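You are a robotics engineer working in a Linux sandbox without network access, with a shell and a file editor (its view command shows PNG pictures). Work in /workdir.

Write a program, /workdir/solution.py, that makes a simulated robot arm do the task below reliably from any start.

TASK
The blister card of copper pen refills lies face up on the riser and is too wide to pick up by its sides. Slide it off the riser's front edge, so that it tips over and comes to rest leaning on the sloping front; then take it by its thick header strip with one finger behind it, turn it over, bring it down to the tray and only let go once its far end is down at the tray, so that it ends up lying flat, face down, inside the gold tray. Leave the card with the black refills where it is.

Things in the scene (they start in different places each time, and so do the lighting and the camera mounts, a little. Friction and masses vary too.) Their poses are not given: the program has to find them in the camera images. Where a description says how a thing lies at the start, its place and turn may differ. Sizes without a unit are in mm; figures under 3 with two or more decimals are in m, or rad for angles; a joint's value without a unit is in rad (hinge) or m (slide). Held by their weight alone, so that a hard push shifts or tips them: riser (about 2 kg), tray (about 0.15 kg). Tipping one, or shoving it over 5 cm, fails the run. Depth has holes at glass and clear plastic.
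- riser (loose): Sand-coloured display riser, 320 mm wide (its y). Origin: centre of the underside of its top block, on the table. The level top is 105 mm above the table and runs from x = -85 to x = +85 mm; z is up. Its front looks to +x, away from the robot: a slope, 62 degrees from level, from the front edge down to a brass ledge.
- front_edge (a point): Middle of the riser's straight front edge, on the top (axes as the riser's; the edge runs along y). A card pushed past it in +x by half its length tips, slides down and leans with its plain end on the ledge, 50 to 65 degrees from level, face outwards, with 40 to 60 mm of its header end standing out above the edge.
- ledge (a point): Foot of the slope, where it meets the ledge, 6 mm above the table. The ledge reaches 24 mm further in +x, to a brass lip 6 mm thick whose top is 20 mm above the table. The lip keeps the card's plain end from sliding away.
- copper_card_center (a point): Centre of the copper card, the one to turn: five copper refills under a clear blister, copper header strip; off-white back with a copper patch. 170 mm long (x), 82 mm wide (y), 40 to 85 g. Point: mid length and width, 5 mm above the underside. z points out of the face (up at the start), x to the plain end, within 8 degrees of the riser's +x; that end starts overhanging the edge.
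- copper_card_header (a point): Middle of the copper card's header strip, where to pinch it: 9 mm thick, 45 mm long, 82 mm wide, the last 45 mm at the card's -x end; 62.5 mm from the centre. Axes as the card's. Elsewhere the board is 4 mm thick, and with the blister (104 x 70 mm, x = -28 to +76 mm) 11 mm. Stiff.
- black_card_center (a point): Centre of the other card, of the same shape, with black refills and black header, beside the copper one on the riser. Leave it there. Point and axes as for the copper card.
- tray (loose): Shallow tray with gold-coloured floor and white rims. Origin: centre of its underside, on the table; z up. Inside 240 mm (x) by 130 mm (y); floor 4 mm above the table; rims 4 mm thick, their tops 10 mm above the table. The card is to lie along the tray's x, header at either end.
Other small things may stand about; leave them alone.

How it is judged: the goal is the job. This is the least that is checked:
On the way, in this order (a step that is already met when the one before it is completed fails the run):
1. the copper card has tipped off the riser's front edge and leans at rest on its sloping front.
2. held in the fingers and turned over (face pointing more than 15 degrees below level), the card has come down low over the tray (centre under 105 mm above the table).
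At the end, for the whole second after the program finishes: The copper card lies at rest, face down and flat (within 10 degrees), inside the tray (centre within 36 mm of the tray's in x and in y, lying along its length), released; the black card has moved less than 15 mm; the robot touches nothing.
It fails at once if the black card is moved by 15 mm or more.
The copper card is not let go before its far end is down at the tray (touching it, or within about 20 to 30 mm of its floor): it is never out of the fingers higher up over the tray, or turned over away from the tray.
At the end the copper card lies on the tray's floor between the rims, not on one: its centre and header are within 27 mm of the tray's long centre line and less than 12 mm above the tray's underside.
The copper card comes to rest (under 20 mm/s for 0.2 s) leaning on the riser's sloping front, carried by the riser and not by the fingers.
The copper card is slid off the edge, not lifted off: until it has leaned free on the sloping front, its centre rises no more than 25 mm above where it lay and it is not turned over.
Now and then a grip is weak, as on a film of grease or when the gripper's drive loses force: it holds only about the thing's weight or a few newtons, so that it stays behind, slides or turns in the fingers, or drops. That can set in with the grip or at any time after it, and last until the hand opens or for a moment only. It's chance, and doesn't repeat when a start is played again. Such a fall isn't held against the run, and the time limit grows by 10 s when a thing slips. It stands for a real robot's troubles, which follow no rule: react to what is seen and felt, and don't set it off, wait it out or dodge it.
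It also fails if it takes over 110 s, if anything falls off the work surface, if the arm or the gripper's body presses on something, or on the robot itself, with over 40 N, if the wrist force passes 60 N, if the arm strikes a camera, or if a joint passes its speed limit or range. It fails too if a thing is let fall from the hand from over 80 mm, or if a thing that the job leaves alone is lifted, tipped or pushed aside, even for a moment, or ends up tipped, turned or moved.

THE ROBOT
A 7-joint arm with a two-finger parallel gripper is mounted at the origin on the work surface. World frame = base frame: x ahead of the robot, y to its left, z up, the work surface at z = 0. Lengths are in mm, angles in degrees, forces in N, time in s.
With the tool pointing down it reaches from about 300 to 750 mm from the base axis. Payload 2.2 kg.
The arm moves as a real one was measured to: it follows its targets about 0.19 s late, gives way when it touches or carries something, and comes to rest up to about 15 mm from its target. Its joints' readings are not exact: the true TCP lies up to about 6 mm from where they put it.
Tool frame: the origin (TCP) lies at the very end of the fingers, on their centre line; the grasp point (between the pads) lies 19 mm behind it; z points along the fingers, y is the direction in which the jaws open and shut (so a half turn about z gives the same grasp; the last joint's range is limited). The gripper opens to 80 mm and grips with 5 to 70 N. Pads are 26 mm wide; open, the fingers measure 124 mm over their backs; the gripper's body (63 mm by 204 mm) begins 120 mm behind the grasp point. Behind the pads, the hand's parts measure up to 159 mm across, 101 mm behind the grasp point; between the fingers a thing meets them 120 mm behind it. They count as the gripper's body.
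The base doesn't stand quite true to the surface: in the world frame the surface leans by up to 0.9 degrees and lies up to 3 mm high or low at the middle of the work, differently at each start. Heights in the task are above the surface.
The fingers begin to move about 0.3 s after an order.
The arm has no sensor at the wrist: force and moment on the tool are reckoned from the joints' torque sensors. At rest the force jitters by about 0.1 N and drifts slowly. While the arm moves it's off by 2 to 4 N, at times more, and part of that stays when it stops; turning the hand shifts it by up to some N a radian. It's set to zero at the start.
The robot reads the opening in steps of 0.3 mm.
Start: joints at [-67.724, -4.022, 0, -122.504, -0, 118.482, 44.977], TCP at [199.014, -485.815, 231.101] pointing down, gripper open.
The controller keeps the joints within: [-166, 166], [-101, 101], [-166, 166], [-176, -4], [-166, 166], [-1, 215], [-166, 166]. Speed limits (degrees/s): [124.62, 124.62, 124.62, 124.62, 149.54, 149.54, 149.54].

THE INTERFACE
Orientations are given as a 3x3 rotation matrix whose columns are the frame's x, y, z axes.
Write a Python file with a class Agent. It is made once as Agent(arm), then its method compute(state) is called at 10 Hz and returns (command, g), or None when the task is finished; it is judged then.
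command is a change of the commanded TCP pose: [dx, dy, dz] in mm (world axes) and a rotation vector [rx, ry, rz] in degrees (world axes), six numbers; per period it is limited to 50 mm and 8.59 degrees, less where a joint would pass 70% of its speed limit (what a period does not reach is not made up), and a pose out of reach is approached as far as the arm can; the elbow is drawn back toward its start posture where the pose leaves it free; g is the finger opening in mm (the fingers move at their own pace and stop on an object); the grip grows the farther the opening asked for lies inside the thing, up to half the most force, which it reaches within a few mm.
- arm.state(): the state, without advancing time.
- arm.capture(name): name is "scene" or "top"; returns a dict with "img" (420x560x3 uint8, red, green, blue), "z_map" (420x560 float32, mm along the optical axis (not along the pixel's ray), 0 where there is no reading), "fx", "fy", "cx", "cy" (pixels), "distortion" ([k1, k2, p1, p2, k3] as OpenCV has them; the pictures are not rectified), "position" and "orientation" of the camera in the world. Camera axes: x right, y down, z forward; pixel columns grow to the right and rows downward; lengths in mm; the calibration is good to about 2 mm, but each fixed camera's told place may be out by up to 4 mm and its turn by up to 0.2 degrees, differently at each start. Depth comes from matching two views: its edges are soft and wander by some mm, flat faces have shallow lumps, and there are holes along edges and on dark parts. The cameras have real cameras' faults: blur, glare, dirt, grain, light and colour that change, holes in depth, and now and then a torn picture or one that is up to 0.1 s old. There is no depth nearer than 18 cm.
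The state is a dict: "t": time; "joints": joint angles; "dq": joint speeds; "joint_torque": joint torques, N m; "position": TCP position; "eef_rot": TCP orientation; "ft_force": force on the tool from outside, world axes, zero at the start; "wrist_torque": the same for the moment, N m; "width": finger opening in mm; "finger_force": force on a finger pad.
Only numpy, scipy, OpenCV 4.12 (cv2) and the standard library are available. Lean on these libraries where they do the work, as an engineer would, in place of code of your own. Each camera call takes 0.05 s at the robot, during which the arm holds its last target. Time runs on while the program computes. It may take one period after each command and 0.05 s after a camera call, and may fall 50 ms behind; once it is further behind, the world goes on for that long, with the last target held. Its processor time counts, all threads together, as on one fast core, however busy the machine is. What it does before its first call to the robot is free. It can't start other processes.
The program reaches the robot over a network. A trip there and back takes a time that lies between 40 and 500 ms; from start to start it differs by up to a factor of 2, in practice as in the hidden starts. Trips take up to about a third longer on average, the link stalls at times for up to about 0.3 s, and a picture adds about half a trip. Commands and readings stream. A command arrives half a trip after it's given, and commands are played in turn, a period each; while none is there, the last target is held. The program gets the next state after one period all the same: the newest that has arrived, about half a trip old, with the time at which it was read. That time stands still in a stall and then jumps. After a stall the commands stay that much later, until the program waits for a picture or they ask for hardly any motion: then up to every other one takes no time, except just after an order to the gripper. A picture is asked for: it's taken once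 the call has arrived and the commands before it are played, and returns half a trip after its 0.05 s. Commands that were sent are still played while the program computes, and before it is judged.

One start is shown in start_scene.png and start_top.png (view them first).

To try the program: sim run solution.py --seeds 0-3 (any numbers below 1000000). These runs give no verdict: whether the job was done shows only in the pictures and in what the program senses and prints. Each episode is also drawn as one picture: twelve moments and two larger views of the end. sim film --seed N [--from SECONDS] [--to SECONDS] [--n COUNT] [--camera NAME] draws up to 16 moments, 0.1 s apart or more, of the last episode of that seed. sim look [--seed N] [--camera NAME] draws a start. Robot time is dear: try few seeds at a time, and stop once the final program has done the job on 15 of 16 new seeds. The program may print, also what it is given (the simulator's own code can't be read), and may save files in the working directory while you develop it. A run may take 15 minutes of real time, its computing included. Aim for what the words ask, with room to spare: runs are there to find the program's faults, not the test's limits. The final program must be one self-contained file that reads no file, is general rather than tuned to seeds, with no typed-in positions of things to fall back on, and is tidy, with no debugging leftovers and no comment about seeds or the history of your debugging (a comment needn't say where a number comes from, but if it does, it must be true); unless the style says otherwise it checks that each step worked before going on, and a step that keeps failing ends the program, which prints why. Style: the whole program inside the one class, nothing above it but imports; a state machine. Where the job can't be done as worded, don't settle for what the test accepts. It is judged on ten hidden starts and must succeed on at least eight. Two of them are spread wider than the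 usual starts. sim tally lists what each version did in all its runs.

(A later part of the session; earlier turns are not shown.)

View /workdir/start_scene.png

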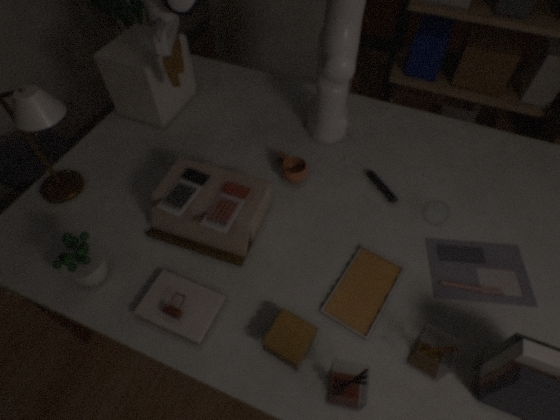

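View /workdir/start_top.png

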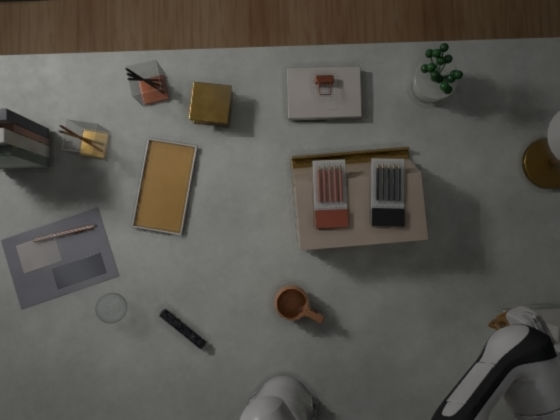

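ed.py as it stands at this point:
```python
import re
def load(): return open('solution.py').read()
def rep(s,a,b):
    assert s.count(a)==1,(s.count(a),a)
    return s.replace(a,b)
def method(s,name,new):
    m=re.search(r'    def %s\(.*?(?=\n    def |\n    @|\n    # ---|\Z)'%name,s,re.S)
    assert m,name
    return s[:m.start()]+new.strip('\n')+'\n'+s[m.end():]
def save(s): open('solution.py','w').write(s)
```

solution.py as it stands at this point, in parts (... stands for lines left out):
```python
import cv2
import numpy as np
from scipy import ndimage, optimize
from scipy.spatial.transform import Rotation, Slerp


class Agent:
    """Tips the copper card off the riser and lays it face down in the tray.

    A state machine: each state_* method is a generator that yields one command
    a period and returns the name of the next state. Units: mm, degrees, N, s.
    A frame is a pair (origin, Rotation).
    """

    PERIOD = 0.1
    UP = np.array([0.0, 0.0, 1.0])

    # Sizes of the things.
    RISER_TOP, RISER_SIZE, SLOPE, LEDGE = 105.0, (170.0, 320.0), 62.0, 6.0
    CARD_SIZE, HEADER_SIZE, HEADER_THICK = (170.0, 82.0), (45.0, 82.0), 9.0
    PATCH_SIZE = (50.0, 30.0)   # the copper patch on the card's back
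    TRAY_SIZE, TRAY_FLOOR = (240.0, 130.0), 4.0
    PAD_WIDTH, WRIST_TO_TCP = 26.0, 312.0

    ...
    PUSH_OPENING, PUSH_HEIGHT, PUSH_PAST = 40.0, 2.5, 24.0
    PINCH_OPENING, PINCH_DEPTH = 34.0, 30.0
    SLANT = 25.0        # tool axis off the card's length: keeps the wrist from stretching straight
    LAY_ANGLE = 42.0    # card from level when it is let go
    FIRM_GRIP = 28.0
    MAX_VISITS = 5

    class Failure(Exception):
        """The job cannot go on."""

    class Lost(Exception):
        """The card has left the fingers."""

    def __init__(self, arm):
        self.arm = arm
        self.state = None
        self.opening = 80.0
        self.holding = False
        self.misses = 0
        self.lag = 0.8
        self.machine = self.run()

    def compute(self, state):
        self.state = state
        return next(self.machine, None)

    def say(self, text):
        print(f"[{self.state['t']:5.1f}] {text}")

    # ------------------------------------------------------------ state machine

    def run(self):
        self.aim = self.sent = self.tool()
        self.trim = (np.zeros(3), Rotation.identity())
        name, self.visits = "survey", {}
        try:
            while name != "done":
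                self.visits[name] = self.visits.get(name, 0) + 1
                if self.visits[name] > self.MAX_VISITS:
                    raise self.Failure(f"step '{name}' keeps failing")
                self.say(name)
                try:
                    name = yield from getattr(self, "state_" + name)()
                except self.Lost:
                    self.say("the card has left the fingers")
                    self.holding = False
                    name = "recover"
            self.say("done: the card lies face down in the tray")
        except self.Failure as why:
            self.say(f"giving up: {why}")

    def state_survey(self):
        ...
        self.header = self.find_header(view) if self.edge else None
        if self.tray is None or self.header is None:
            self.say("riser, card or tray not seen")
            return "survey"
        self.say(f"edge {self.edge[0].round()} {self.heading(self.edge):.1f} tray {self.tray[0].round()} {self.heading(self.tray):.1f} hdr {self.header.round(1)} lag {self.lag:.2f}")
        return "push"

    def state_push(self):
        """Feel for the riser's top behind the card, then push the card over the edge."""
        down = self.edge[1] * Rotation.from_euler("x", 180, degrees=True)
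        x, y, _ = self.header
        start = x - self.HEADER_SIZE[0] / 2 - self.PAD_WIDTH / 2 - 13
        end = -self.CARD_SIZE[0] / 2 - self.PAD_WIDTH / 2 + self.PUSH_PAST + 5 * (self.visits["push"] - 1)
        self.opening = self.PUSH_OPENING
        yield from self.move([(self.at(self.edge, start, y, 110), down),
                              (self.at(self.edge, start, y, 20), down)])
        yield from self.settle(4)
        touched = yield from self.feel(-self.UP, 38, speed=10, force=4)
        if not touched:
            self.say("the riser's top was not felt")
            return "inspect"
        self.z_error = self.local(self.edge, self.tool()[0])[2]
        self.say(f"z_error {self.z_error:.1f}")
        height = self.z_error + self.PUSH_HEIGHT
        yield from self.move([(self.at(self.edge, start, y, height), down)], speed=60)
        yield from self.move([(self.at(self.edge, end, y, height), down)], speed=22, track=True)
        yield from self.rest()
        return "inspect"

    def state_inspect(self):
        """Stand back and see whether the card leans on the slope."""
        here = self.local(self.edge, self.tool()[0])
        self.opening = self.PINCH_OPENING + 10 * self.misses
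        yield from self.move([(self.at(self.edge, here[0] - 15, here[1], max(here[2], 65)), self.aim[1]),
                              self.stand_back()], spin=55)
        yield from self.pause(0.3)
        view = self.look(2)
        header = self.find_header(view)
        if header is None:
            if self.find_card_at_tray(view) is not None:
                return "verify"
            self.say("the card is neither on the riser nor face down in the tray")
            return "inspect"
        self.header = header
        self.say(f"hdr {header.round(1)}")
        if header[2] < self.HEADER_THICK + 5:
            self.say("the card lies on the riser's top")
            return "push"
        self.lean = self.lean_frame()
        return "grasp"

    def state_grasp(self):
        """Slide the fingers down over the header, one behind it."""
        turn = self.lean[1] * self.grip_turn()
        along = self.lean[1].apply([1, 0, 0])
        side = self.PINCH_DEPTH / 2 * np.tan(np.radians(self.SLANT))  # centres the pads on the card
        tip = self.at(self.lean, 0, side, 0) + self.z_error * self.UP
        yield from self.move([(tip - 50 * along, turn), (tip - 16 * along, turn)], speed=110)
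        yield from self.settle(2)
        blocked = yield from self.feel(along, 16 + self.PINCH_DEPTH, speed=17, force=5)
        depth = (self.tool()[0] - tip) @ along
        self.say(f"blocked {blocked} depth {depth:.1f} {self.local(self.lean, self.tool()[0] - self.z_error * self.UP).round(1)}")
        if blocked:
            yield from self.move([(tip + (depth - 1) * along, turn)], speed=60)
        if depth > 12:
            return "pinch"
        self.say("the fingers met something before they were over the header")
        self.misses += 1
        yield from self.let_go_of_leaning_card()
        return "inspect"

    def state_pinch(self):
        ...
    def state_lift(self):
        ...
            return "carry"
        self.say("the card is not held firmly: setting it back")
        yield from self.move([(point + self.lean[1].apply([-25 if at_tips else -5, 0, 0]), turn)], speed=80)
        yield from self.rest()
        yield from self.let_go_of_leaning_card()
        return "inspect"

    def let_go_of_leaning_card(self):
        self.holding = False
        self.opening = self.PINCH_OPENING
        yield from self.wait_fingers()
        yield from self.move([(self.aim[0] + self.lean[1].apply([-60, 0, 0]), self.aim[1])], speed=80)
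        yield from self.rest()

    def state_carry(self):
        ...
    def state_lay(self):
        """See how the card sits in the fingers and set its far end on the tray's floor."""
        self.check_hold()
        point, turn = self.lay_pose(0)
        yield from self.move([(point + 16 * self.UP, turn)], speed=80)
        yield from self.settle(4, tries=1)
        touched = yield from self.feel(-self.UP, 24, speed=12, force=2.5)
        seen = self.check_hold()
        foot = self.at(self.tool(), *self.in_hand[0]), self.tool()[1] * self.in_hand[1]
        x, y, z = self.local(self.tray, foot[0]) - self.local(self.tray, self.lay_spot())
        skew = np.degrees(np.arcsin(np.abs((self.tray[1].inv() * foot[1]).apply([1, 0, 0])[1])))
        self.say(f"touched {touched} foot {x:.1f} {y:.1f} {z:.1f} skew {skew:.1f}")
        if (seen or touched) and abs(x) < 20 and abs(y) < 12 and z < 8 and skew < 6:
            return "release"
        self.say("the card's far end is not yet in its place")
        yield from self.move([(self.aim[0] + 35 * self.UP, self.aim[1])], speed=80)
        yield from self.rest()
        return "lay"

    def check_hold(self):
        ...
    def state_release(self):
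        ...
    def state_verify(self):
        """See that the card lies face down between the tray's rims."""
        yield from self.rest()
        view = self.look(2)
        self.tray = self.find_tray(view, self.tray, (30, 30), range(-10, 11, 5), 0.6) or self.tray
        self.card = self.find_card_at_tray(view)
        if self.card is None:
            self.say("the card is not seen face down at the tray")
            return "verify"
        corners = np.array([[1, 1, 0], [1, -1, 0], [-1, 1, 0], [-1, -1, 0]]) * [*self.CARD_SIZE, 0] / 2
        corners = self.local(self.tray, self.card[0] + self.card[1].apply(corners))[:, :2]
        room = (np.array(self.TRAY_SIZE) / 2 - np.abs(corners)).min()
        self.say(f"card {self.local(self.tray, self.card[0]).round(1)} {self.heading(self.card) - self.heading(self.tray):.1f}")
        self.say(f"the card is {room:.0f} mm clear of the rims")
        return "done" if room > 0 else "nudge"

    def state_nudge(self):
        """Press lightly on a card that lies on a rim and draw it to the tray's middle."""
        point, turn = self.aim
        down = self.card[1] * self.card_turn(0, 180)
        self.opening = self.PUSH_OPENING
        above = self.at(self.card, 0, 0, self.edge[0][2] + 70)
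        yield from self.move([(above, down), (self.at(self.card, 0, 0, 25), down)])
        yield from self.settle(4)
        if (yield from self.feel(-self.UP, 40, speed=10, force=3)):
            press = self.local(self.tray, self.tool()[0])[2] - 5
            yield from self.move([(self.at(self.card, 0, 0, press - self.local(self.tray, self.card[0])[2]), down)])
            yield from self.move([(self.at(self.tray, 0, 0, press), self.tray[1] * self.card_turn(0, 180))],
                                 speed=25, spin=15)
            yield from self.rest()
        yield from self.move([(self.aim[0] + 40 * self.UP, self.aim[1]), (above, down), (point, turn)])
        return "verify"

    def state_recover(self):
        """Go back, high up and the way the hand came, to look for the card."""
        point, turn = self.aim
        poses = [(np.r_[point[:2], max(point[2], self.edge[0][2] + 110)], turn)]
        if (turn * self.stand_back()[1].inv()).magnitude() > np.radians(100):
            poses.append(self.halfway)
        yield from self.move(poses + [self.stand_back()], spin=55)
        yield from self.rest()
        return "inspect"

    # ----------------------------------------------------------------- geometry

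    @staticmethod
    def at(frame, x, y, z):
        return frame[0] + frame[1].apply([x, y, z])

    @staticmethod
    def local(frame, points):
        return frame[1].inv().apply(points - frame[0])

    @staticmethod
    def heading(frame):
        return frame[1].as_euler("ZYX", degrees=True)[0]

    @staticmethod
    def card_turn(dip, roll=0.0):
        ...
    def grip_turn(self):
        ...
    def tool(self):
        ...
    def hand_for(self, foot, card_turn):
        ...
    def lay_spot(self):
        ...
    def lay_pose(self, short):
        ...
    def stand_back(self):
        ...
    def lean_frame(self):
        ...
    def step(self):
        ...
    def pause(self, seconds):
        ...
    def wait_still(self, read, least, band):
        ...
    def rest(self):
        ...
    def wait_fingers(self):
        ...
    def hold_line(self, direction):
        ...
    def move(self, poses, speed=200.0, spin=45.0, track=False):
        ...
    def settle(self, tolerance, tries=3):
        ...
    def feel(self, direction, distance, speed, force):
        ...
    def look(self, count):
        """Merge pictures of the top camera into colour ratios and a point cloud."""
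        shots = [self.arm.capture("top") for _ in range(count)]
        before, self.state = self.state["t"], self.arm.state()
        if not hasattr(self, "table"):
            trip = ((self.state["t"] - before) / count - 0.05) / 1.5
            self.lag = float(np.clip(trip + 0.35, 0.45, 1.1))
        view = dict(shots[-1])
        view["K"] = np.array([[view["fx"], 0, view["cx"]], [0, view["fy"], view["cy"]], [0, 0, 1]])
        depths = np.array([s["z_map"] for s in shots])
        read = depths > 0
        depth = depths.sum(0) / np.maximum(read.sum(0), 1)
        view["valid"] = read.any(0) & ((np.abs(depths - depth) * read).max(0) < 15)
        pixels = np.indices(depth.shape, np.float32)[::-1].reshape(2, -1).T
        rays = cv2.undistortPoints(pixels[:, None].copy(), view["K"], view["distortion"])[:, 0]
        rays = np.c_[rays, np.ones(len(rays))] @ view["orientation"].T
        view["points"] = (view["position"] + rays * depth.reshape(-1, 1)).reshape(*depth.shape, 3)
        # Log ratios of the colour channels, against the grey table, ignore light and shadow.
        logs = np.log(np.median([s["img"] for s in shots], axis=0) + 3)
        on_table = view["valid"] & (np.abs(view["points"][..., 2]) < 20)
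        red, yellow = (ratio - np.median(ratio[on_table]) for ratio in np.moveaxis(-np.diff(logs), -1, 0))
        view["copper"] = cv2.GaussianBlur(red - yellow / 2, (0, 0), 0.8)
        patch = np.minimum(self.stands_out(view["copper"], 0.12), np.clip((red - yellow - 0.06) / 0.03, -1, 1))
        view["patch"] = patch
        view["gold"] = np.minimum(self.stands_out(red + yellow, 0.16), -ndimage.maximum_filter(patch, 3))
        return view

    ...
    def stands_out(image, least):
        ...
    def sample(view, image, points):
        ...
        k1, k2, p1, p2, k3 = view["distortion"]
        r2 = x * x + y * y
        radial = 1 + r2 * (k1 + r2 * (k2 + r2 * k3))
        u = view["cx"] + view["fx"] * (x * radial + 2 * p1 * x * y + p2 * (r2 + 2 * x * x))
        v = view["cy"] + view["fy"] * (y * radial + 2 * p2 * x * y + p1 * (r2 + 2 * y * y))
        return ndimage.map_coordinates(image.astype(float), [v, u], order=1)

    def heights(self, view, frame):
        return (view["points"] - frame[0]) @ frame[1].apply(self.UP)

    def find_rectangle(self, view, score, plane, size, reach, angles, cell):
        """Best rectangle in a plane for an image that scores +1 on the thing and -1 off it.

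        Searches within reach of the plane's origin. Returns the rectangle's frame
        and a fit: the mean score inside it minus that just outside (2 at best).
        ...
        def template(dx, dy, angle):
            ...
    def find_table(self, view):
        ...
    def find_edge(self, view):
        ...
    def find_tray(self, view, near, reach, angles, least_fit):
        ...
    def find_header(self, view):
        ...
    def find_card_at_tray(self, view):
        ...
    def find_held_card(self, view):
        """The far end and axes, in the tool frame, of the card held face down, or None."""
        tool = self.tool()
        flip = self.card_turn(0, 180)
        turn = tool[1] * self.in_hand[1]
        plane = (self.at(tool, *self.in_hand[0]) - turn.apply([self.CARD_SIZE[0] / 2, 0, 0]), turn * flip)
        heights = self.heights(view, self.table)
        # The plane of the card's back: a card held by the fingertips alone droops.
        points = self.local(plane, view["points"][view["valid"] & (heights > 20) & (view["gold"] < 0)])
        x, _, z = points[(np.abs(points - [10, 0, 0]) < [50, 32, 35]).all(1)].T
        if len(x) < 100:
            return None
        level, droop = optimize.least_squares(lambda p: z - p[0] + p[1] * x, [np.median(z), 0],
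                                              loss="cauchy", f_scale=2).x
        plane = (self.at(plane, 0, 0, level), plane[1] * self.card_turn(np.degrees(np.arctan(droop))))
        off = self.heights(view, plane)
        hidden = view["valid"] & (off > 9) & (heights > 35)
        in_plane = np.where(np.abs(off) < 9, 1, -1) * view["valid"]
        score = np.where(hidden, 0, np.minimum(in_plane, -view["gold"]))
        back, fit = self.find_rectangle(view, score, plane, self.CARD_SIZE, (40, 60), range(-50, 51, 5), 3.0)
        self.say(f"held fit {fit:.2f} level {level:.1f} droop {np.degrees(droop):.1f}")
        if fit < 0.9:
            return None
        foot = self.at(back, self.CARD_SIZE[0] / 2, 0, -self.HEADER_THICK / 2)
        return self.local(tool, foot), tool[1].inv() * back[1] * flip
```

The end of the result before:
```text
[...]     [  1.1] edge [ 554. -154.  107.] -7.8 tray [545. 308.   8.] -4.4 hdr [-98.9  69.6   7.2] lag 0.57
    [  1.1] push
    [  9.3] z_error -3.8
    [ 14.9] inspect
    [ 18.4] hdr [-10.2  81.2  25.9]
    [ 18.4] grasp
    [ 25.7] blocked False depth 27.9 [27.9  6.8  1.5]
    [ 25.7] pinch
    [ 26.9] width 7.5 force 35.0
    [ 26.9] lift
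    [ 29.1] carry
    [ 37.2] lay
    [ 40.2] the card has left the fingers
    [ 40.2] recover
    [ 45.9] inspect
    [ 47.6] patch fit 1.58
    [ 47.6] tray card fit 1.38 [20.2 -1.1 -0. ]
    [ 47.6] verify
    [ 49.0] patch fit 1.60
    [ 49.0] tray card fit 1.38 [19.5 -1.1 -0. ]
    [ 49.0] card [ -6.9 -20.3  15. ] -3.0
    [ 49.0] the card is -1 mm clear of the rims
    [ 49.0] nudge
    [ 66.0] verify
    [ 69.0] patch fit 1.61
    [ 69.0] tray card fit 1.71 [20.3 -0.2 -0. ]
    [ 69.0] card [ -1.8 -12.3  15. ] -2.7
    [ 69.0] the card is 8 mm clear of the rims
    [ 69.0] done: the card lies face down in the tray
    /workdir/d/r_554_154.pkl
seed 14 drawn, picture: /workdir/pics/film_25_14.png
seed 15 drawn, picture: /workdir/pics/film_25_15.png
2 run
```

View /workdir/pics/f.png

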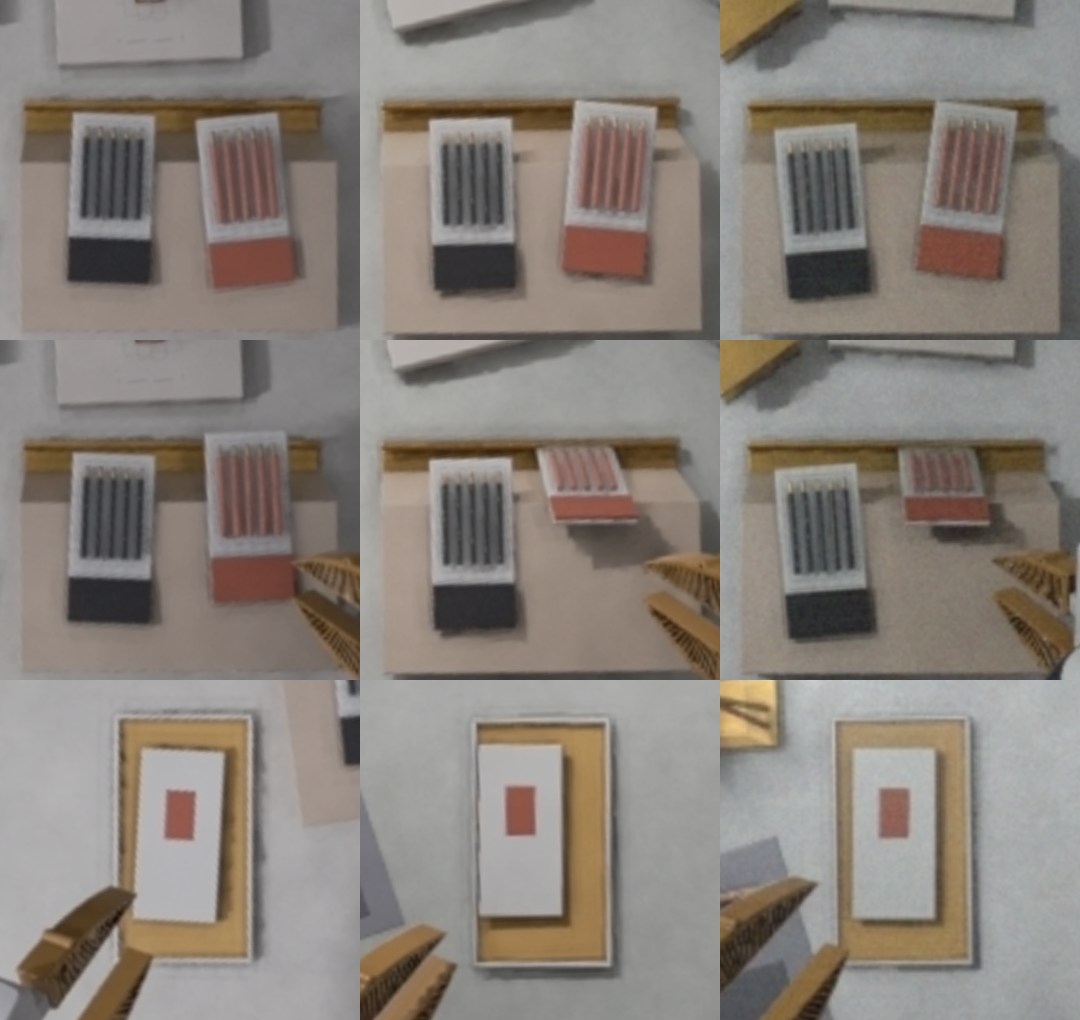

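```bash
cd /workdir; python3 - <<'E'
from ed import *
import re
s=load()
keep=("the card is {room",)
s='\n'.join(l for l in s.split('\n') if not (re.match(r'\s*self\.say\(f"(edge|z_error|hdr|blocked|width|touched|in hand|card \{|  settle|riser fit|tray fit|header peak|patch fit|tray card|held fit)',l)))
s=method(s,'state_push','''
    def state_push(self):
        """Feel for the riser's top behind the card, then push the card over the edge."""
        down = self.edge[1] * Rotation.from_euler("XZ", [180, self.PUSH_SKEW], degrees=True)
        extra = 5 * (self.visits["push"] - 1)  # a longer stroke at each new try
        x, y, _ = self.header
        start = x - self.HEADER_LENGTH / 2 - self.PAD_WIDTH / 2 - 13 - extra / 2
        end = -self.CARD_SIZE[0] / 2 - self.PAD_WIDTH / 2 + self.PUSH_PAST + extra
        self.opening = self.PUSH_OPENING
        yield from self.move([(self.at(self.edge, start, y, 110), down),
                              (self.at(self.edge, start, y, 20), down)])
        yield from self.settle(4)
        if not (yield from self.feel(-self.UP, 38, speed=10, force=4)):
            self.say("the riser's top was not felt")
            return "inspect"
        self.z_error = self.local(self.edge, self.tool()[0])[2]
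        height = self.z_error + self.PUSH_HEIGHT
        yield from self.move([(self.at(self.edge, start, y, height), down)], speed=60)
        yield from self.move([(self.at(self.edge, end, y, height), down)], speed=22, track=True)
        yield from self.rest()
        return "inspect"
''')
a=s.index("    # Sizes of the things.");b=s.index("    class Failure")
s=s[:a]+'''    # Sizes of the things and of the hand.
    RISER_SIZE, RISER_TOP, SLOPE, LEDGE = (170.0, 320.0), 105.0, 62.0, 6.0
    CARD_SIZE, HEADER_LENGTH, HEADER_THICK = (170.0, 82.0), 45.0, 9.0
    PATCH_SIZE = (50.0, 30.0)  # the copper patch on the card's back
    TRAY_SIZE, TRAY_FLOOR = (240.0, 130.0), 4.0
    PAD_WIDTH, WRIST_TO_TCP = 26.0, 312.0

    # How the job is done.
    PUSH_OPENING = 40.0   # two fingertips apart square the card up
    PUSH_HEIGHT = 2.5     # fingertips above the riser's top
    PUSH_PAST = 24.0      # stroke beyond the point at which the card balances on the edge
    PUSH_SKEW = 2.0       # turn of the hand against the card's drift to the left
    PINCH_OPENING = 34.0
    PINCH_DEPTH = 30.0    # fingertips past the header's end
    SLANT = 25.0          # tool axis off the card's length: keeps the wrist from stretching straight
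    FIRM_GRIP = 28.0      # least finger force of a sound grip
    LAY_ANGLE = 42.0      # card from level when it is let go
    MAX_VISITS = 5        # times a state may be entered

'''+s[b:]
a=s.index("    def __init__");b=s.index("    def compute")
s=s[:a]+'''    def __init__(self, arm):
        self.arm = arm
        self.state = None
        self.visits = {}
        self.misses = 0                  # tries at the header that missed it
        # Motion: the pose wanted, the pose last commanded and the trim between them.
        self.aim = self.sent = None
        self.trim = (np.zeros(3), Rotation.identity())
        self.lag = None                  # from giving a command to reading its effect
        self.opening = 80.0
        self.holding = False
        # What has been seen and felt.
        self.table = self.edge = self.tray = self.lean = self.card = None  # frames
        self.header = None               # in the edge's frame
        self.z_error = 0.0               # height the arm reads at the riser's top, less the camera's
        self.in_hand = None              # the card's far end and axes in the tool frame
        self.halfway = None              # tool pose in the middle of the turn-over
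        self.machine = self.run()

'''+s[b:]
s=rep(s,'''        self.trim = (np.zeros(3), Rotation.identity())
        name, self.visits = "survey", {}''','''        name = "survey"''')
s=rep(s,'if not hasattr(self, "table"):','if self.lag is None:')
s=rep(s,'''    a period and returns the name of the next state. Units: mm, degrees, N, s.
    A frame is a pair (origin, Rotation).
''','''    a period and returns the name of the next state.

        survey > push > inspect > insert > pinch > lift > carry > lay > release > verify > done

    A failed push or grip goes back to inspect, a card lost from the fingers goes
    there by way of recover, and a card on a rim goes from verify to nudge.
    Units: mm, degrees, N, s. A frame or pose is a pair (origin, Rotation).
''')
s=s.replace('state_grasp','state_insert').replace('return "grasp"','return "insert"')
s=rep(s,'''                                 speed=25, spin=15)
            yield from self.rest()
''','''                                 speed=25, spin=15)
            yield from self.rest()
''')
s=method(s,'state_nudge','''
    def state_nudge(self):
        """Press lightly on a card that lies on a rim and draw it to the tray's middle."""
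        back = self.aim
        flip = self.card_turn(0, 180)
        above = (self.at(self.card, 0, 0, self.RISER_TOP + 70), self.card[1] * flip)
        self.opening = self.PUSH_OPENING
        yield from self.move([above, (self.at(self.card, 0, 0, 25), above[1])])
        yield from self.settle(4)
        if (yield from self.feel(-self.UP, 40, speed=10, force=3)):
            x, y, z = self.local(self.tray, self.tool()[0] - 5 * self.UP)
            # The arm gives way under the drag, so it is aimed a little past the middle.
            yield from self.move([(self.at(self.tray, x, y, z), above[1]),
                                  (self.at(self.tray, -0.2 * x, -0.2 * y, z), self.tray[1] * flip)],
                                 speed=25, spin=15)
            yield from self.rest()
        yield from self.move([(self.aim[0] + 40 * self.UP, self.aim[1]), above, back])
        return "verify"
''')
s=rep(s,'''        foot = self.at(self.tool(), *self.in_hand[0]), self.tool()[1] * self.in_hand[1]
        x, y, z = self.local(self.tray, foot[0]) - self.local(self.tray, self.lay_spot())
        skew = np.degrees(np.arcsin(np.abs((self.tray[1].inv() * foot[1]).apply([1, 0, 0])[1])))
''','''        tool = self.tool()
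        x, y, z = self.local((self.lay_spot(), self.tray[1]), self.at(tool, *self.in_hand[0]))
        length = (self.tray[1].inv() * tool[1] * self.in_hand[1]).apply([1, 0, 0])
        skew = np.degrees(np.arcsin(abs(length[1])))
''')
s=rep(s,'''skew < 6:
            return "release"''','''skew < 6:
            self.say(f"the card's far end is {z + 2:.0f} mm above the tray's floor")
            return "release"''')
s=rep(s,'''    @staticmethod
    def heading(frame):
        return frame[1].as_euler("ZYX", degrees=True)[0]

''','')
s=rep(s,'''    def heights(self, view, frame):
''','''    def heights(self, view, frame):
        """Each pixel's distance along the frame's z."""
''')
s=rep(s,'''    def let_go_of_leaning_card(self):
''','''    def let_go_of_leaning_card(self):
        """Open and draw the fingers off along the card."""
''')
s=rep(s,'''        patch = np.minimum(self.stands_out(view["copper"], 0.12), np.clip((red - yellow - 0.06) / 0.03, -1, 1))
        view["patch"] = patch
        view["gold"] = np.minimum(self.stands_out(red + yellow, 0.16), -ndimage.maximum_filter(patch, 3))
''','''        view["patch"] = np.minimum(self.stands_out(view["copper"], 0.12),
                                   np.clip((red - yellow - 0.06) / 0.03, -1, 1))
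        view["gold"] = np.minimum(self.stands_out(red + yellow, 0.16),
                                  -ndimage.maximum_filter(view["patch"], 3))
''')
save(s)
E
cat solution.py; python3 - <<'E'
import pickle,glob,numpy as np
np.set_printoptions(precision=0,suppress=True,linewidth=200)
for f in sorted(glob.glob('/workdir/d/r_*')):
    Q=np.array([l[0]['joints'] for l in pickle.load(open(f,'rb'))['log']]);print(f[-11:],Q.min(0),Q.max(0))
E
```

```text
import cv2
import numpy as np
from scipy import ndimage, optimize
from scipy.spatial.transform import Rotation, Slerp


class Agent:
    """Tips the copper card off the riser and lays it face down in the tray.

    A state machine: each state_* method is a generator that yields one command
    a period and returns the name of the next state.

        survey > push > inspect > insert > pinch > lift > carry > lay > release > verify > done

    A failed push or grip goes back to inspect, a card lost from the fingers goes
    there by way of recover, and a card on a rim goes from verify to nudge.
    Units: mm, degrees, N, s. A frame or pose is a pair (origin, Rotation).
    """

    PERIOD = 0.1
    UP = np.array([0.0, 0.0, 1.0])

    # Sizes of the things and of the hand.
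    RISER_SIZE, RISER_TOP, SLOPE, LEDGE = (170.0, 320.0), 105.0, 62.0, 6.0
    CARD_SIZE, HEADER_LENGTH, HEADER_THICK = (170.0, 82.0), 45.0, 9.0
    PATCH_SIZE = (50.0, 30.0)  # the copper patch on the card's back
    TRAY_SIZE, TRAY_FLOOR = (240.0, 130.0), 4.0
    PAD_WIDTH, WRIST_TO_TCP = 26.0, 312.0

    # How the job is done.
    PUSH_OPENING = 40.0   # two fingertips apart square the card up
    PUSH_HEIGHT = 2.5     # fingertips above the riser's top
    PUSH_PAST = 24.0      # stroke beyond the point at which the card balances on the edge
    PUSH_SKEW = 2.0       # turn of the hand against the card's drift to the left
    PINCH_OPENING = 34.0
    PINCH_DEPTH = 30.0    # fingertips past the header's end
    SLANT = 25.0          # tool axis off the card's length: keeps the wrist from stretching straight
    FIRM_GRIP = 28.0      # least finger force of a sound grip
    LAY_ANGLE = 42.0      # card from level when it is let go
    MAX_VISITS = 5        # times a state may be entered

    class Failure(Exception):
        """The job cannot go on."""

    class Lost(Exception):
        """The card has left the fingers."""

    def __init__(self, arm):
        self.arm = arm
        self.state = None
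        self.visits = {}
        self.misses = 0                  # tries at the header that missed it
        # Motion: the pose wanted, the pose last commanded and the trim between them.
        self.aim = self.sent = None
        self.trim = (np.zeros(3), Rotation.identity())
        self.lag = None                  # from giving a command to reading its effect
        self.opening = 80.0
        self.holding = False
        # What has been seen and felt.
        self.table = self.edge = self.tray = self.lean = self.card = None  # frames
        self.header = None               # in the edge's frame
        self.z_error = 0.0               # height the arm reads at the riser's top, less the camera's
        self.in_hand = None              # the card's far end and axes in the tool frame
        self.halfway = None              # tool pose in the middle of the turn-over
        self.machine = self.run()

    def compute(self, state):
        self.state = state
        return next(self.machine, None)

    def say(self, text):
        print(f"[{self.state['t']:5.1f}] {text}")

    # ------------------------------------------------------------ state machine

    def run(self):
        self.aim = self.sent = self.tool()
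        name = "survey"
        try:
            while name != "done":
                self.visits[name] = self.visits.get(name, 0) + 1
                if self.visits[name] > self.MAX_VISITS:
                    raise self.Failure(f"step '{name}' keeps failing")
                self.say(name)
                try:
                    name = yield from getattr(self, "state_" + name)()
                except self.Lost:
                    self.say("the card has left the fingers")
                    self.holding = False
                    name = "recover"
            self.say("done: the card lies face down in the tray")
        except self.Failure as why:
            self.say(f"giving up: {why}")

    def state_survey(self):
        """Find the table, the riser, the card and the tray."""
        yield from self.pause(0.1)
        view = self.look(3)
        self.table = self.find_table(view)
        self.edge = self.find_edge(view)
        self.tray = self.find_tray(view, self.table, (280, 520), range(-60, 61, 5), 1.0)
        self.header = self.find_header(view) if self.edge else None
        if self.tray is None or self.header is None:
            self.say("riser, card or tray not seen")
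            return "survey"
        return "push"

    def state_push(self):
        """Feel for the riser's top behind the card, then push the card over the edge."""
        down = self.edge[1] * Rotation.from_euler("XZ", [180, self.PUSH_SKEW], degrees=True)
        extra = 5 * (self.visits["push"] - 1)  # a longer stroke at each new try
        x, y, _ = self.header
        start = x - self.HEADER_LENGTH / 2 - self.PAD_WIDTH / 2 - 13 - extra / 2
        end = -self.CARD_SIZE[0] / 2 - self.PAD_WIDTH / 2 + self.PUSH_PAST + extra
        self.opening = self.PUSH_OPENING
        yield from self.move([(self.at(self.edge, start, y, 110), down),
                              (self.at(self.edge, start, y, 20), down)])
        yield from self.settle(4)
        if not (yield from self.feel(-self.UP, 38, speed=10, force=4)):
            self.say("the riser's top was not felt")
            return "inspect"
        self.z_error = self.local(self.edge, self.tool()[0])[2]
        height = self.z_error + self.PUSH_HEIGHT
        yield from self.move([(self.at(self.edge, start, y, height), down)], speed=60)
        yield from self.move([(self.at(self.edge, end, y, height), down)], speed=22, track=True)
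        yield from self.rest()
        return "inspect"

    def state_inspect(self):
        """Stand back and see whether the card leans on the slope."""
        here = self.local(self.edge, self.tool()[0])
        self.opening = self.PINCH_OPENING + 10 * self.misses
        yield from self.move([(self.at(self.edge, here[0] - 15, here[1], max(here[2], 65)), self.aim[1]),
                              self.stand_back()], spin=55)
        yield from self.pause(0.3)
        view = self.look(2)
        header = self.find_header(view)
        if header is None:
            if self.find_card_at_tray(view) is not None:
                return "verify"
            self.say("the card is neither on the riser nor face down in the tray")
            return "inspect"
        self.header = header
        if header[2] < self.HEADER_THICK + 5:
            self.say("the card lies on the riser's top")
            return "push"
        self.lean = self.lean_frame()
        return "insert"

    def state_insert(self):
        """Slide the fingers down over the header, one behind it."""
        turn = self.lean[1] * self.grip_turn()
        along = self.lean[1].apply([1, 0, 0])
        side = self.PINCH_DEPTH / 2 * np.tan(np.radians(self.SLANT))  # centres the pads on the card
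        tip = self.at(self.lean, 0, side, 0) + self.z_error * self.UP
        yield from self.move([(tip - 50 * along, turn), (tip - 16 * along, turn)], speed=110)
        yield from self.settle(2)
        blocked = yield from self.feel(along, 16 + self.PINCH_DEPTH, speed=17, force=5)
        depth = (self.tool()[0] - tip) @ along
        if blocked:
            yield from self.move([(tip + (depth - 1) * along, turn)], speed=60)
        if depth > 12:
            return "pinch"
        self.say("the fingers met something before they were over the header")
        self.misses += 1
        yield from self.let_go_of_leaning_card()
        return "inspect"

    def state_pinch(self):
        """Close on the header; the grip must have its thickness and be firm."""
        self.opening = 0.0
        yield from self.wait_fingers()
        if abs(self.state["width"] - self.HEADER_THICK) > 4:
            self.say("the header is not between the pads")
            self.misses += 1
            yield from self.let_go_of_leaning_card()
            return "inspect"
        if self.state["finger_force"] < self.FIRM_GRIP:
            self.say("the grip is weak: taking hold again")
            self.opening = self.PINCH_OPENING
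            yield from self.wait_fingers()
            return "pinch"
        depth, side, _ = self.local(self.lean, self.tool()[0] - self.z_error * self.UP)
        to_card = self.grip_turn().inv()
        self.in_hand = (to_card.apply([self.CARD_SIZE[0] - depth, -side, 0]), to_card)
        self.holding = True
        return "lift"

    def state_lift(self):
        """Draw the card up the slope; if it has not come along firmly, set it back."""
        point, turn = self.aim
        yield from self.move([(point + self.lean[1].apply([-55, 0, 0]), turn)], speed=80)
        yield from self.rest()
        at_tips = self.state["width"] < self.HEADER_THICK - 3.5  # the fingertips give more than the pads
        if self.state["finger_force"] > self.FIRM_GRIP and not at_tips:
            return "carry"
        self.say("the card is not held firmly: setting it back")
        yield from self.move([(point + self.lean[1].apply([-25 if at_tips else -5, 0, 0]), turn)], speed=80)
        yield from self.rest()
        yield from self.let_go_of_leaning_card()
        return "inspect"

    def let_go_of_leaning_card(self):
        """Open and draw the fingers off along the card."""
        self.holding = False
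        self.opening = self.PINCH_OPENING
        yield from self.wait_fingers()
        yield from self.move([(self.aim[0] + self.lean[1].apply([-60, 0, 0]), self.aim[1])], speed=80)
        yield from self.rest()

    def state_carry(self):
        """Take the card clear of the riser, turn it over on the way and stop above the tray."""
        clear = self.at(self.edge, 45, self.header[1], 45)
        spot = self.lay_spot()
        middle = (clear + spot) / 2
        middle[:2] *= min(1, 570 / np.linalg.norm(middle[:2]))
        middle[2] = clear[2]
        self.halfway = self.hand_for(middle, self.edge[1] * self.card_turn(82, -90))
        yield from self.move([
            self.hand_for(clear, self.edge[1] * self.card_turn(62)),
            self.halfway,
            self.hand_for(self.at(self.tray, 35, 0, 105), self.tray[1] * self.card_turn(62, -180)),
            self.lay_pose(62)], speed=230, spin=62)
        yield from self.rest()
        return "lay"

    def state_lay(self):
        """See how the card sits in the fingers and set its far end on the tray's floor."""
        self.check_hold()
        point, turn = self.lay_pose(0)
        yield from self.move([(point + 16 * self.UP, turn)], speed=80)
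        yield from self.settle(4, tries=1)
        touched = yield from self.feel(-self.UP, 24, speed=12, force=2.5)
        seen = self.check_hold()
        tool = self.tool()
        x, y, z = self.local((self.lay_spot(), self.tray[1]), self.at(tool, *self.in_hand[0]))
        length = (self.tray[1].inv() * tool[1] * self.in_hand[1]).apply([1, 0, 0])
        skew = np.degrees(np.arcsin(abs(length[1])))
        if (seen or touched) and abs(x) < 20 and abs(y) < 12 and z < 8 and skew < 6:
            self.say(f"the card's far end is {z + 2:.0f} mm above the tray's floor")
            return "release"
        self.say("the card's far end is not yet in its place")
        yield from self.move([(self.aim[0] + 35 * self.UP, self.aim[1])], speed=80)
        yield from self.rest()
        return "lay"

    def check_hold(self):
        """Update from a picture where the card sits in the fingers; return whether it was seen."""
        seen = self.find_held_card(self.look(2))
        if seen is not None:
            self.in_hand = seen
        return seen is not None

    def state_release(self):
        """Open, so that the header sinks with the lower finger, and draw the finger out."""
        self.holding = False
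        self.opening = 80.0
        yield from self.wait_fingers()
        back = self.tray[1].apply([-1, 0, 0])
        point, turn = self.aim
        yield from self.move([(point + 55 * back, turn)], speed=45)
        yield from self.move([(point + 70 * back + 130 * self.UP, turn)])
        return "verify"

    def state_verify(self):
        """See that the card lies face down between the tray's rims."""
        yield from self.rest()
        view = self.look(2)
        self.tray = self.find_tray(view, self.tray, (30, 30), range(-10, 11, 5), 0.6) or self.tray
        self.card = self.find_card_at_tray(view)
        if self.card is None:
            self.say("the card is not seen face down at the tray")
            return "verify"
        corners = np.array([[1, 1, 0], [1, -1, 0], [-1, 1, 0], [-1, -1, 0]]) * [*self.CARD_SIZE, 0] / 2
        corners = self.local(self.tray, self.card[0] + self.card[1].apply(corners))[:, :2]
        room = (np.array(self.TRAY_SIZE) / 2 - np.abs(corners)).min()
        self.say(f"the card is {room:.0f} mm clear of the rims")
        return "done" if room > 0 else "nudge"

    def state_nudge(self):
        """Press lightly on a card that lies on a rim and draw it to the tray's middle."""
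        back = self.aim
        flip = self.card_turn(0, 180)
        above = (self.at(self.card, 0, 0, self.RISER_TOP + 70), self.card[1] * flip)
        self.opening = self.PUSH_OPENING
        yield from self.move([above, (self.at(self.card, 0, 0, 25), above[1])])
        yield from self.settle(4)
        if (yield from self.feel(-self.UP, 40, speed=10, force=3)):
            x, y, z = self.local(self.tray, self.tool()[0] - 5 * self.UP)
            # The arm gives way under the drag, so it is aimed a little past the middle.
            yield from self.move([(self.at(self.tray, x, y, z), above[1]),
                                  (self.at(self.tray, -0.2 * x, -0.2 * y, z), self.tray[1] * flip)],
                                 speed=25, spin=15)
            yield from self.rest()
        yield from self.move([(self.aim[0] + 40 * self.UP, self.aim[1]), above, back])
        return "verify"

    def state_recover(self):
        """Go back, high up and the way the hand came, to look for the card."""
        point, turn = self.aim
        poses = [(np.r_[point[:2], max(point[2], self.edge[0][2] + 110)], turn)]
        if (turn * self.stand_back()[1].inv()).magnitude() > np.radians(100):
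            poses.append(self.halfway)
        yield from self.move(poses + [self.stand_back()], spin=55)
        yield from self.rest()
        return "inspect"

    # ----------------------------------------------------------------- geometry

    @staticmethod
    def at(frame, x, y, z):
        return frame[0] + frame[1].apply([x, y, z])

    @staticmethod
    def local(frame, points):
        return frame[1].inv().apply(points - frame[0])

    @staticmethod
    def card_turn(dip, roll=0.0):
        """Card axes with the plain end dipped below level, rolled about the card's length."""
        return Rotation.from_euler("YX", [dip, roll], degrees=True)

    def grip_turn(self):
        """Tool axes in the card's frame for the pinch."""
< truncated lines 325-397 >
...lf):
        yield from self.wait_still(lambda: self.state["width"], self.lag + 0.4, 0.5)

    def hold_line(self, direction):
        """Trim away the error across a straight move, which the arm's lag does not affect."""
        if np.abs(self.state["dq"]).max() < 0.5:
            return  # the joints still stick, and the trim would wind up
        error = self.aim[0] - self.tool()[0]
        error -= direction * (error @ direction)
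        gain = 0.6 * self.PERIOD / self.lag
        self.trim = (self.trim[0] + gain * np.clip(error, -4, 4), self.trim[1])

    def move(self, poses, speed=200.0, spin=45.0, track=False):
        """Go through the poses without stopping, easing in and out."""
        points = np.array([self.aim[0]] + [p for p, _ in poses])
        turns = Rotation.concatenate([self.aim[1]] + [r for _, r in poses])
        spans = np.maximum(np.linalg.norm(np.diff(points, axis=0), axis=1) / speed,
                           np.degrees((turns[1:] * turns[:-1].inv()).magnitude()) / spin)
        knots = np.r_[0, np.cumsum(spans + 1e-3)]
        pace = np.convolve(np.ones(int(np.ceil(knots[-1] / self.PERIOD))), np.ones(5))
        slerp = Slerp(knots, turns)
        chord = points[-1] - points[0]
        for s in np.minimum(np.cumsum(pace) / pace.sum(), 1) * knots[-1]:
            self.aim = (np.array([np.interp(s, knots, axis) for axis in points.T]), slerp(s))
            if track:
                self.hold_line(chord / np.linalg.norm(chord))
            yield from self.step()

    def settle(self, tolerance, tries=3):
        """Come to rest and trim until the arm reads the aimed pose."""
        yield from self.rest()
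        for _ in range(tries):
            point, turn = self.tool()
            shift, twist = self.aim[0] - point, self.aim[1] * turn.inv()
            if np.linalg.norm(shift) < tolerance and np.degrees(twist.magnitude()) < 1.5:
                return
            self.trim = (self.trim[0] + shift, twist * self.trim[1])
            yield from self.rest()

    def feel(self, direction, distance, speed, force):
        """Creep along direction until something pushes back; return whether it did."""
        start = self.aim[0]
        zero = np.array(self.state["ft_force"])
        steps = int(np.ceil(distance / (speed * self.PERIOD)))
        hits = 0
        for i in range(1, steps + int(self.lag / self.PERIOD) + 3):
            self.aim = (start + direction * distance * min(1, i / steps), self.aim[1])
            if hits == 0:
                self.hold_line(direction)
            yield from self.step()
            hits = hits + 1 if (zero - self.state["ft_force"]) @ direction > force else 0
            if hits == 2:
                return True
        return False

    # --------------------------------------------------------------- perception

    def look(self, count):
        """Merge pictures of the top camera into colour ratios and a point cloud."""
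        shots = [self.arm.capture("top") for _ in range(count)]
        before, self.state = self.state["t"], self.arm.state()
        if self.lag is None:
            trip = ((self.state["t"] - before) / count - 0.05) / 1.5
            self.lag = float(np.clip(trip + 0.35, 0.45, 1.1))
        view = dict(shots[-1])
        view["K"] = np.array([[view["fx"], 0, view["cx"]], [0, view["fy"], view["cy"]], [0, 0, 1]])
        depths = np.array([s["z_map"] for s in shots])
        read = depths > 0
        depth = depths.sum(0) / np.maximum(read.sum(0), 1)
        view["valid"] = read.any(0) & ((np.abs(depths - depth) * read).max(0) < 15)
        pixels = np.indices(depth.shape, np.float32)[::-1].reshape(2, -1).T
        rays = cv2.undistortPoints(pixels[:, None].copy(), view["K"], view["distortion"])[:, 0]
        rays = np.c_[rays, np.ones(len(rays))] @ view["orientation"].T
        view["points"] = (view["position"] + rays * depth.reshape(-1, 1)).reshape(*depth.shape, 3)
        # Log ratios of the colour channels, against the grey table, ignore light and shadow.
        logs = np.log(np.median([s["img"] for s in shots], axis=0) + 3)
        on_table = view["valid"] & (np.abs(view["points"][..., 2]) < 20)
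        red, yellow = (ratio - np.median(ratio[on_table]) for ratio in np.moveaxis(-np.diff(logs), -1, 0))
        view["copper"] = cv2.GaussianBlur(red - yellow / 2, (0, 0), 0.8)
        view["patch"] = np.minimum(self.stands_out(view["copper"], 0.12),
                                   np.clip((red - yellow - 0.06) / 0.03, -1, 1))
        view["gold"] = np.minimum(self.stands_out(red + yellow, 0.16),
                                  -ndimage.maximum_filter(view["patch"], 3))
        return view

    @staticmethod
    def stands_out(image, least):
        """+1 where an image is above both least and half its nearby peak, -1 below; soft between."""
        level = np.maximum(least, ndimage.maximum_filter(cv2.blur(image, (3, 3)), 11) / 2)
        return np.clip(3 * (image / level - 1), -1, 1)

    @staticmethod
    def sample(view, image, points):
        """Values of a camera-sized image at world points."""
        seen = (points - view["position"]) @ view["orientation"]
        x, y = seen[..., 0] / seen[..., 2], seen[..., 1] / seen[..., 2]
        k1, k2, p1, p2, k3 = view["distortion"]
        r2 = x * x + y * y
        radial = 1 + r2 * (k1 + r2 * (k2 + r2 * k3))
        u = view["cx"] + view["fx"] * (x * radial + 2 * p1 * x * y + p2 * (r2 + 2 * x * x))
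        v = view["cy"] + view["fy"] * (y * radial + 2 * p2 * x * y + p1 * (r2 + 2 * y * y))
        return ndimage.map_coordinates(image.astype(float), [v, u], order=1)

    def heights(self, view, frame):
        """Each pixel's distance along the frame's z."""
        return (view["points"] - frame[0]) @ frame[1].apply(self.UP)

    def find_rectangle(self, view, score, plane, size, reach, angles, cell):
        """Best rectangle in a plane for an image that scores +1 on the thing and -1 off it.

        Searches within reach of the plane's origin. Returns the rectangle's frame
        and a fit: the mean score inside it minus that just outside (2 at best).
        """
        half, band = np.array(size) / 2, 3 * cell
        radius = int((np.hypot(*half) + 2 * band) / cell)
        xs, ys = (np.arange(-int(r / cell) - radius, int(r / cell) + radius + 1) * cell for r in reach)
        grid = np.stack(np.broadcast_arrays(xs[:, None], ys, 0.0), -1)
        flat = self.sample(view, score, plane[0] + grid @ plane[1].as_matrix().T).astype(np.float32)
        u, v = np.mgrid[-radius:radius + 1, -radius:radius + 1] * cell

        def template(dx, dy, angle):
            c, s = np.cos(np.radians(angle)), np.sin(np.radians(angle))
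            out = np.maximum(np.abs(c * (u - dx) + s * (v - dy)) - half[0],
                             np.abs(c * (v - dy) - s * (u - dx)) - half[1])
            inside = np.clip(0.5 - out / cell, 0, 1)
            return inside, np.clip(0.5 - (out - band) / cell, 0, 1) - inside

        best = (-np.inf,)
        for angle in angles:
            inside, ring = template(0, 0, angle)
            match = cv2.matchTemplate(flat, (inside - ring).astype(np.float32), cv2.TM_CCORR)
            best = max(best, (match.max(), *np.unravel_index(match.argmax(), match.shape), angle))
        _, i, j, angle = best
        patch = flat[i:i + 2 * radius + 1, j:j + 2 * radius + 1]
        start = np.array([0.0, 0.0, angle])
        dx, dy, angle = optimize.minimize(
            lambda p: -(np.subtract(*template(*p)) * patch).sum(), start, method="Nelder-Mead",
            options=dict(initial_simplex=start + np.r_[np.zeros((1, 3)), 2 * np.eye(3)], xatol=0.2, fatol=1)).x
        inside, ring = template(dx, dy, angle)
        centre = self.at(plane, xs[i + radius] + dx, ys[j + radius] + dy, 0)
        fit = np.average(patch, weights=inside) - np.average(patch, weights=ring)
        return (centre, plane[1] * Rotation.from_euler("z", angle, degrees=True)), fit

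    def find_table(self, view):
        """Frame on the table's surface, in the middle of the arm's working area."""
        points = view["points"][view["valid"]][::3]
        middle = np.array([500.0, 0.0])
        points = points[(np.abs(points - [*middle, 0]) < [300, 500, 30]).all(1)]
        terms = np.c_[points[:, :2] - middle, np.ones(len(points))]
        keep = np.ones(len(points), bool)
        for band in (10, 6, 5, 5):
            plane = np.linalg.lstsq(terms[keep], points[keep, 2], rcond=None)[0]
            keep = np.abs(terms @ plane - points[:, 2]) < band
        return np.r_[middle, plane[2]], Rotation.from_rotvec([plane[1], -plane[0], 0])

    def find_edge(self, view):
        """Frame at the middle of the riser's front edge, or None."""
        score = np.where(np.abs(self.heights(view, self.table) - self.RISER_TOP - 3) < 14, 1, -1) * view["valid"]
        level = (self.at(self.table, 0, 0, self.RISER_TOP), self.table[1])
        top, fit = self.find_rectangle(view, score, level, self.RISER_SIZE, (280, 450), range(-40, 41, 4), 5.0)
        if fit < 0.8:
            return None
        # The sloping front, between the cards, tells how far forward the edge is.
        edge = (self.at(top, self.RISER_SIZE[0] / 2, 0, 0), top[1])
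        x, y, z = self.local(edge, view["points"][view["valid"]]).T
        off = x + z / np.tan(np.radians(self.SLOPE))
        slope = (z < -20) & (z > -70) & (np.abs(y) < 150) & (np.abs(off) < 18)
        shift = np.median(off[slope]) if slope.sum() > 60 else 0.0
        return self.at(edge, shift, 0, 0), edge[1]

    def find_tray(self, view, near, reach, angles, least_fit):
        """Frame under the middle of the tray, x pointing away from the robot, or None."""
        raised = view["valid"] & (self.heights(view, self.table) > 25)
        level = (self.at(near, 0, 0, self.TRAY_FLOOR), near[1])
        floor, fit = self.find_rectangle(view, np.where(raised, -1, view["gold"]), level,
                                         self.TRAY_SIZE, reach, angles, 5.0)
        return (self.at(floor, 0, 0, -self.TRAY_FLOOR), floor[1]) if fit > least_fit else None

    def find_header(self, view):
        """Middle of the copper header's visible side in the edge's frame, or None."""
        points = self.local(self.edge, view["points"].reshape(-1, 3)).reshape(view["points"].shape)
        near = view["valid"] & (np.abs(points - [-70, 0, 22]) < [110, 190, 42]).all(-1)
        if not near.any():
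            return None
        copper = view["copper"]
        peak = np.sort(copper[near])[-min(100, near.sum())]
        solid = ndimage.binary_opening(copper > 0.68 * peak, np.ones((5, 5)))
        labels, _ = ndimage.label(solid)
        counts = np.bincount(labels[near & solid & (copper > 0.9 * peak)], minlength=1)
        blob = labels == counts.argmax()
        if peak < 2 * np.median(copper[near]) or peak < 0.12 or counts.max() < 50 or not 140 < blob.sum() < 900:
            return None
        height = np.median(points[blob & near, 2])
        row, column = ndimage.center_of_mass(blob)
        ray = cv2.undistortPoints(np.array([[[column, row]]]), view["K"], view["distortion"])[0, 0]
        ray = self.edge[1].inv().apply(view["orientation"] @ [*ray, 1])
        eye = self.local(self.edge, view["position"])
        return eye + ray * (height - eye[2]) / ray[2]

    def find_card_at_tray(self, view):
        """Frame on the back of the card if it lies face down on the tray, or None."""
        level = (self.at(self.tray, 0, 0, self.TRAY_FLOOR + 11), self.tray[1])
        low = ~(view["valid"] & (self.heights(view, self.tray) > 40))
        patch, fit = self.find_rectangle(view, view["patch"] * low, level, self.PATCH_SIZE,
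                                         (110, 70), range(-60, 61, 5), 3.0)
        if fit < 1.15:
            return None
        card, fit = self.find_rectangle(view, -view["gold"] * low, patch, self.CARD_SIZE, (30, 3), (-5, 0, 5), 3.0)
        return card if fit > 0.5 else None

    def find_held_card(self, view):
        """The far end and axes, in the tool frame, of the card held face down, or None."""
        tool = self.tool()
        flip = self.card_turn(0, 180)
        turn = tool[1] * self.in_hand[1]
        plane = (self.at(tool, *self.in_hand[0]) - turn.apply([self.CARD_SIZE[0] / 2, 0, 0]), turn * flip)
        heights = self.heights(view, self.table)
        # The plane of the card's back: a card held by the fingertips alone droops.
        points = self.local(plane, view["points"][view["valid"] & (heights > 20) & (view["gold"] < 0)])
        x, _, z = points[(np.abs(points - [10, 0, 0]) < [50, 32, 35]).all(1)].T
        if len(x) < 100:
            return None
        level, droop = optimize.least_squares(lambda p: z - p[0] + p[1] * x, [np.median(z), 0],
                                              loss="cauchy", f_scale=2).x
        plane = (self.at(plane, 0, 0, level), plane[1] * self.card_turn(np.degrees(np.arctan(droop))))
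        off = self.heights(view, plane)
        hidden = view["valid"] & (off > 9) & (heights > 35)
        in_plane = np.where(np.abs(off) < 9, 1, -1) * view["valid"]
        score = np.where(hidden, 0, np.minimum(in_plane, -view["gold"]))
        back, fit = self.find_rectangle(view, score, plane, self.CARD_SIZE, (40, 60), range(-50, 51, 5), 3.0)
        if fit < 0.9:
            return None
        foot = self.at(back, self.CARD_SIZE[0] / 2, 0, -self.HEADER_THICK / 2)
        return self.local(tool, foot), tool[1].inv() * back[1] * flip
508_194.pkl [ -68.  -16.   -9. -151.  -96.   93.   12.] [ 51.  12.  23. -95.  64. 139.  80.]
520_242.pkl [ -68.  -22.  -11. -152.  -88.   90.   10.] [ 57.  17.  19. -93.  65. 140.  97.]
526_119.pkl [ -68.  -29.  -20. -160.  -61.   89.   29.] [ 57.  33.  17. -86.  91. 150.  90.]
534_260.pkl [ -68.  -21.  -17. -151.  -71.   92.   22.] [ 55.  28.  16. -91.  76. 139.  79.]
554_154.pkl [ -68.  -24.  -29. -156.  -64.   91.   36.] [ 62.  28.  17. -92.  92. 150.  84.]
561_181.pkl [ -68.  -13.   -7. -150.  -75.   93.   22.] [  73.    9.   28. -100.   67.  137.   81.]
_563_79.pkl [ -68.  -30.  -22. -161.  -79.   91.   30.] [ 61.  16.  21. -93.  97. 161.  94.]
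576_142.pkl [ -68.  -21.  -15. -146.  -55.   90.   26.] [ 85.  25.  19. -92.  73. 141.  82.]
576_211.pkl [ -68.   -4.  -19. -128.  -60.   86.    3.] [ 61.  31.  22. -81.  46. 135.  74.]
_583_57.pkl [ -68.  -26.  -12. -150.  -59.   90.   36.] [ 72.  19.  19. -92.  85. 149.  90.]
595_245.pkl [ -68.  -14.   -3. -149. -113.   90.   10.] [ 26.  18.  20. -91.  61. 148.  81.]
604_149.pkl [ -68.  -11.  -13. -137.  -63.   92.   28.] [ 78.  18.  28. -94.  68. 149.  85.]
609_147.pkl [ -68.   -9.  -13. -134.  -62.   93.   21.] [ 73.  21.  24. -95.  64. 138.  78.]
611_117.pkl [ -68.  -20.   -7. -155. -116.   92.   12.] [ 27.  13.  16. -93.  71. 150.  85.]
_631_80.pkl [ -68.  -13.  -16. -136.  -65.   90.   34.] [ 74.  25.  18. -91.  69. 145.  79.]
640_123.pkl [ -68.  -10.   -7. -139.  -68.   89.   31.] [ 54.  16.  22. -90.  72. 144.  78.]
```

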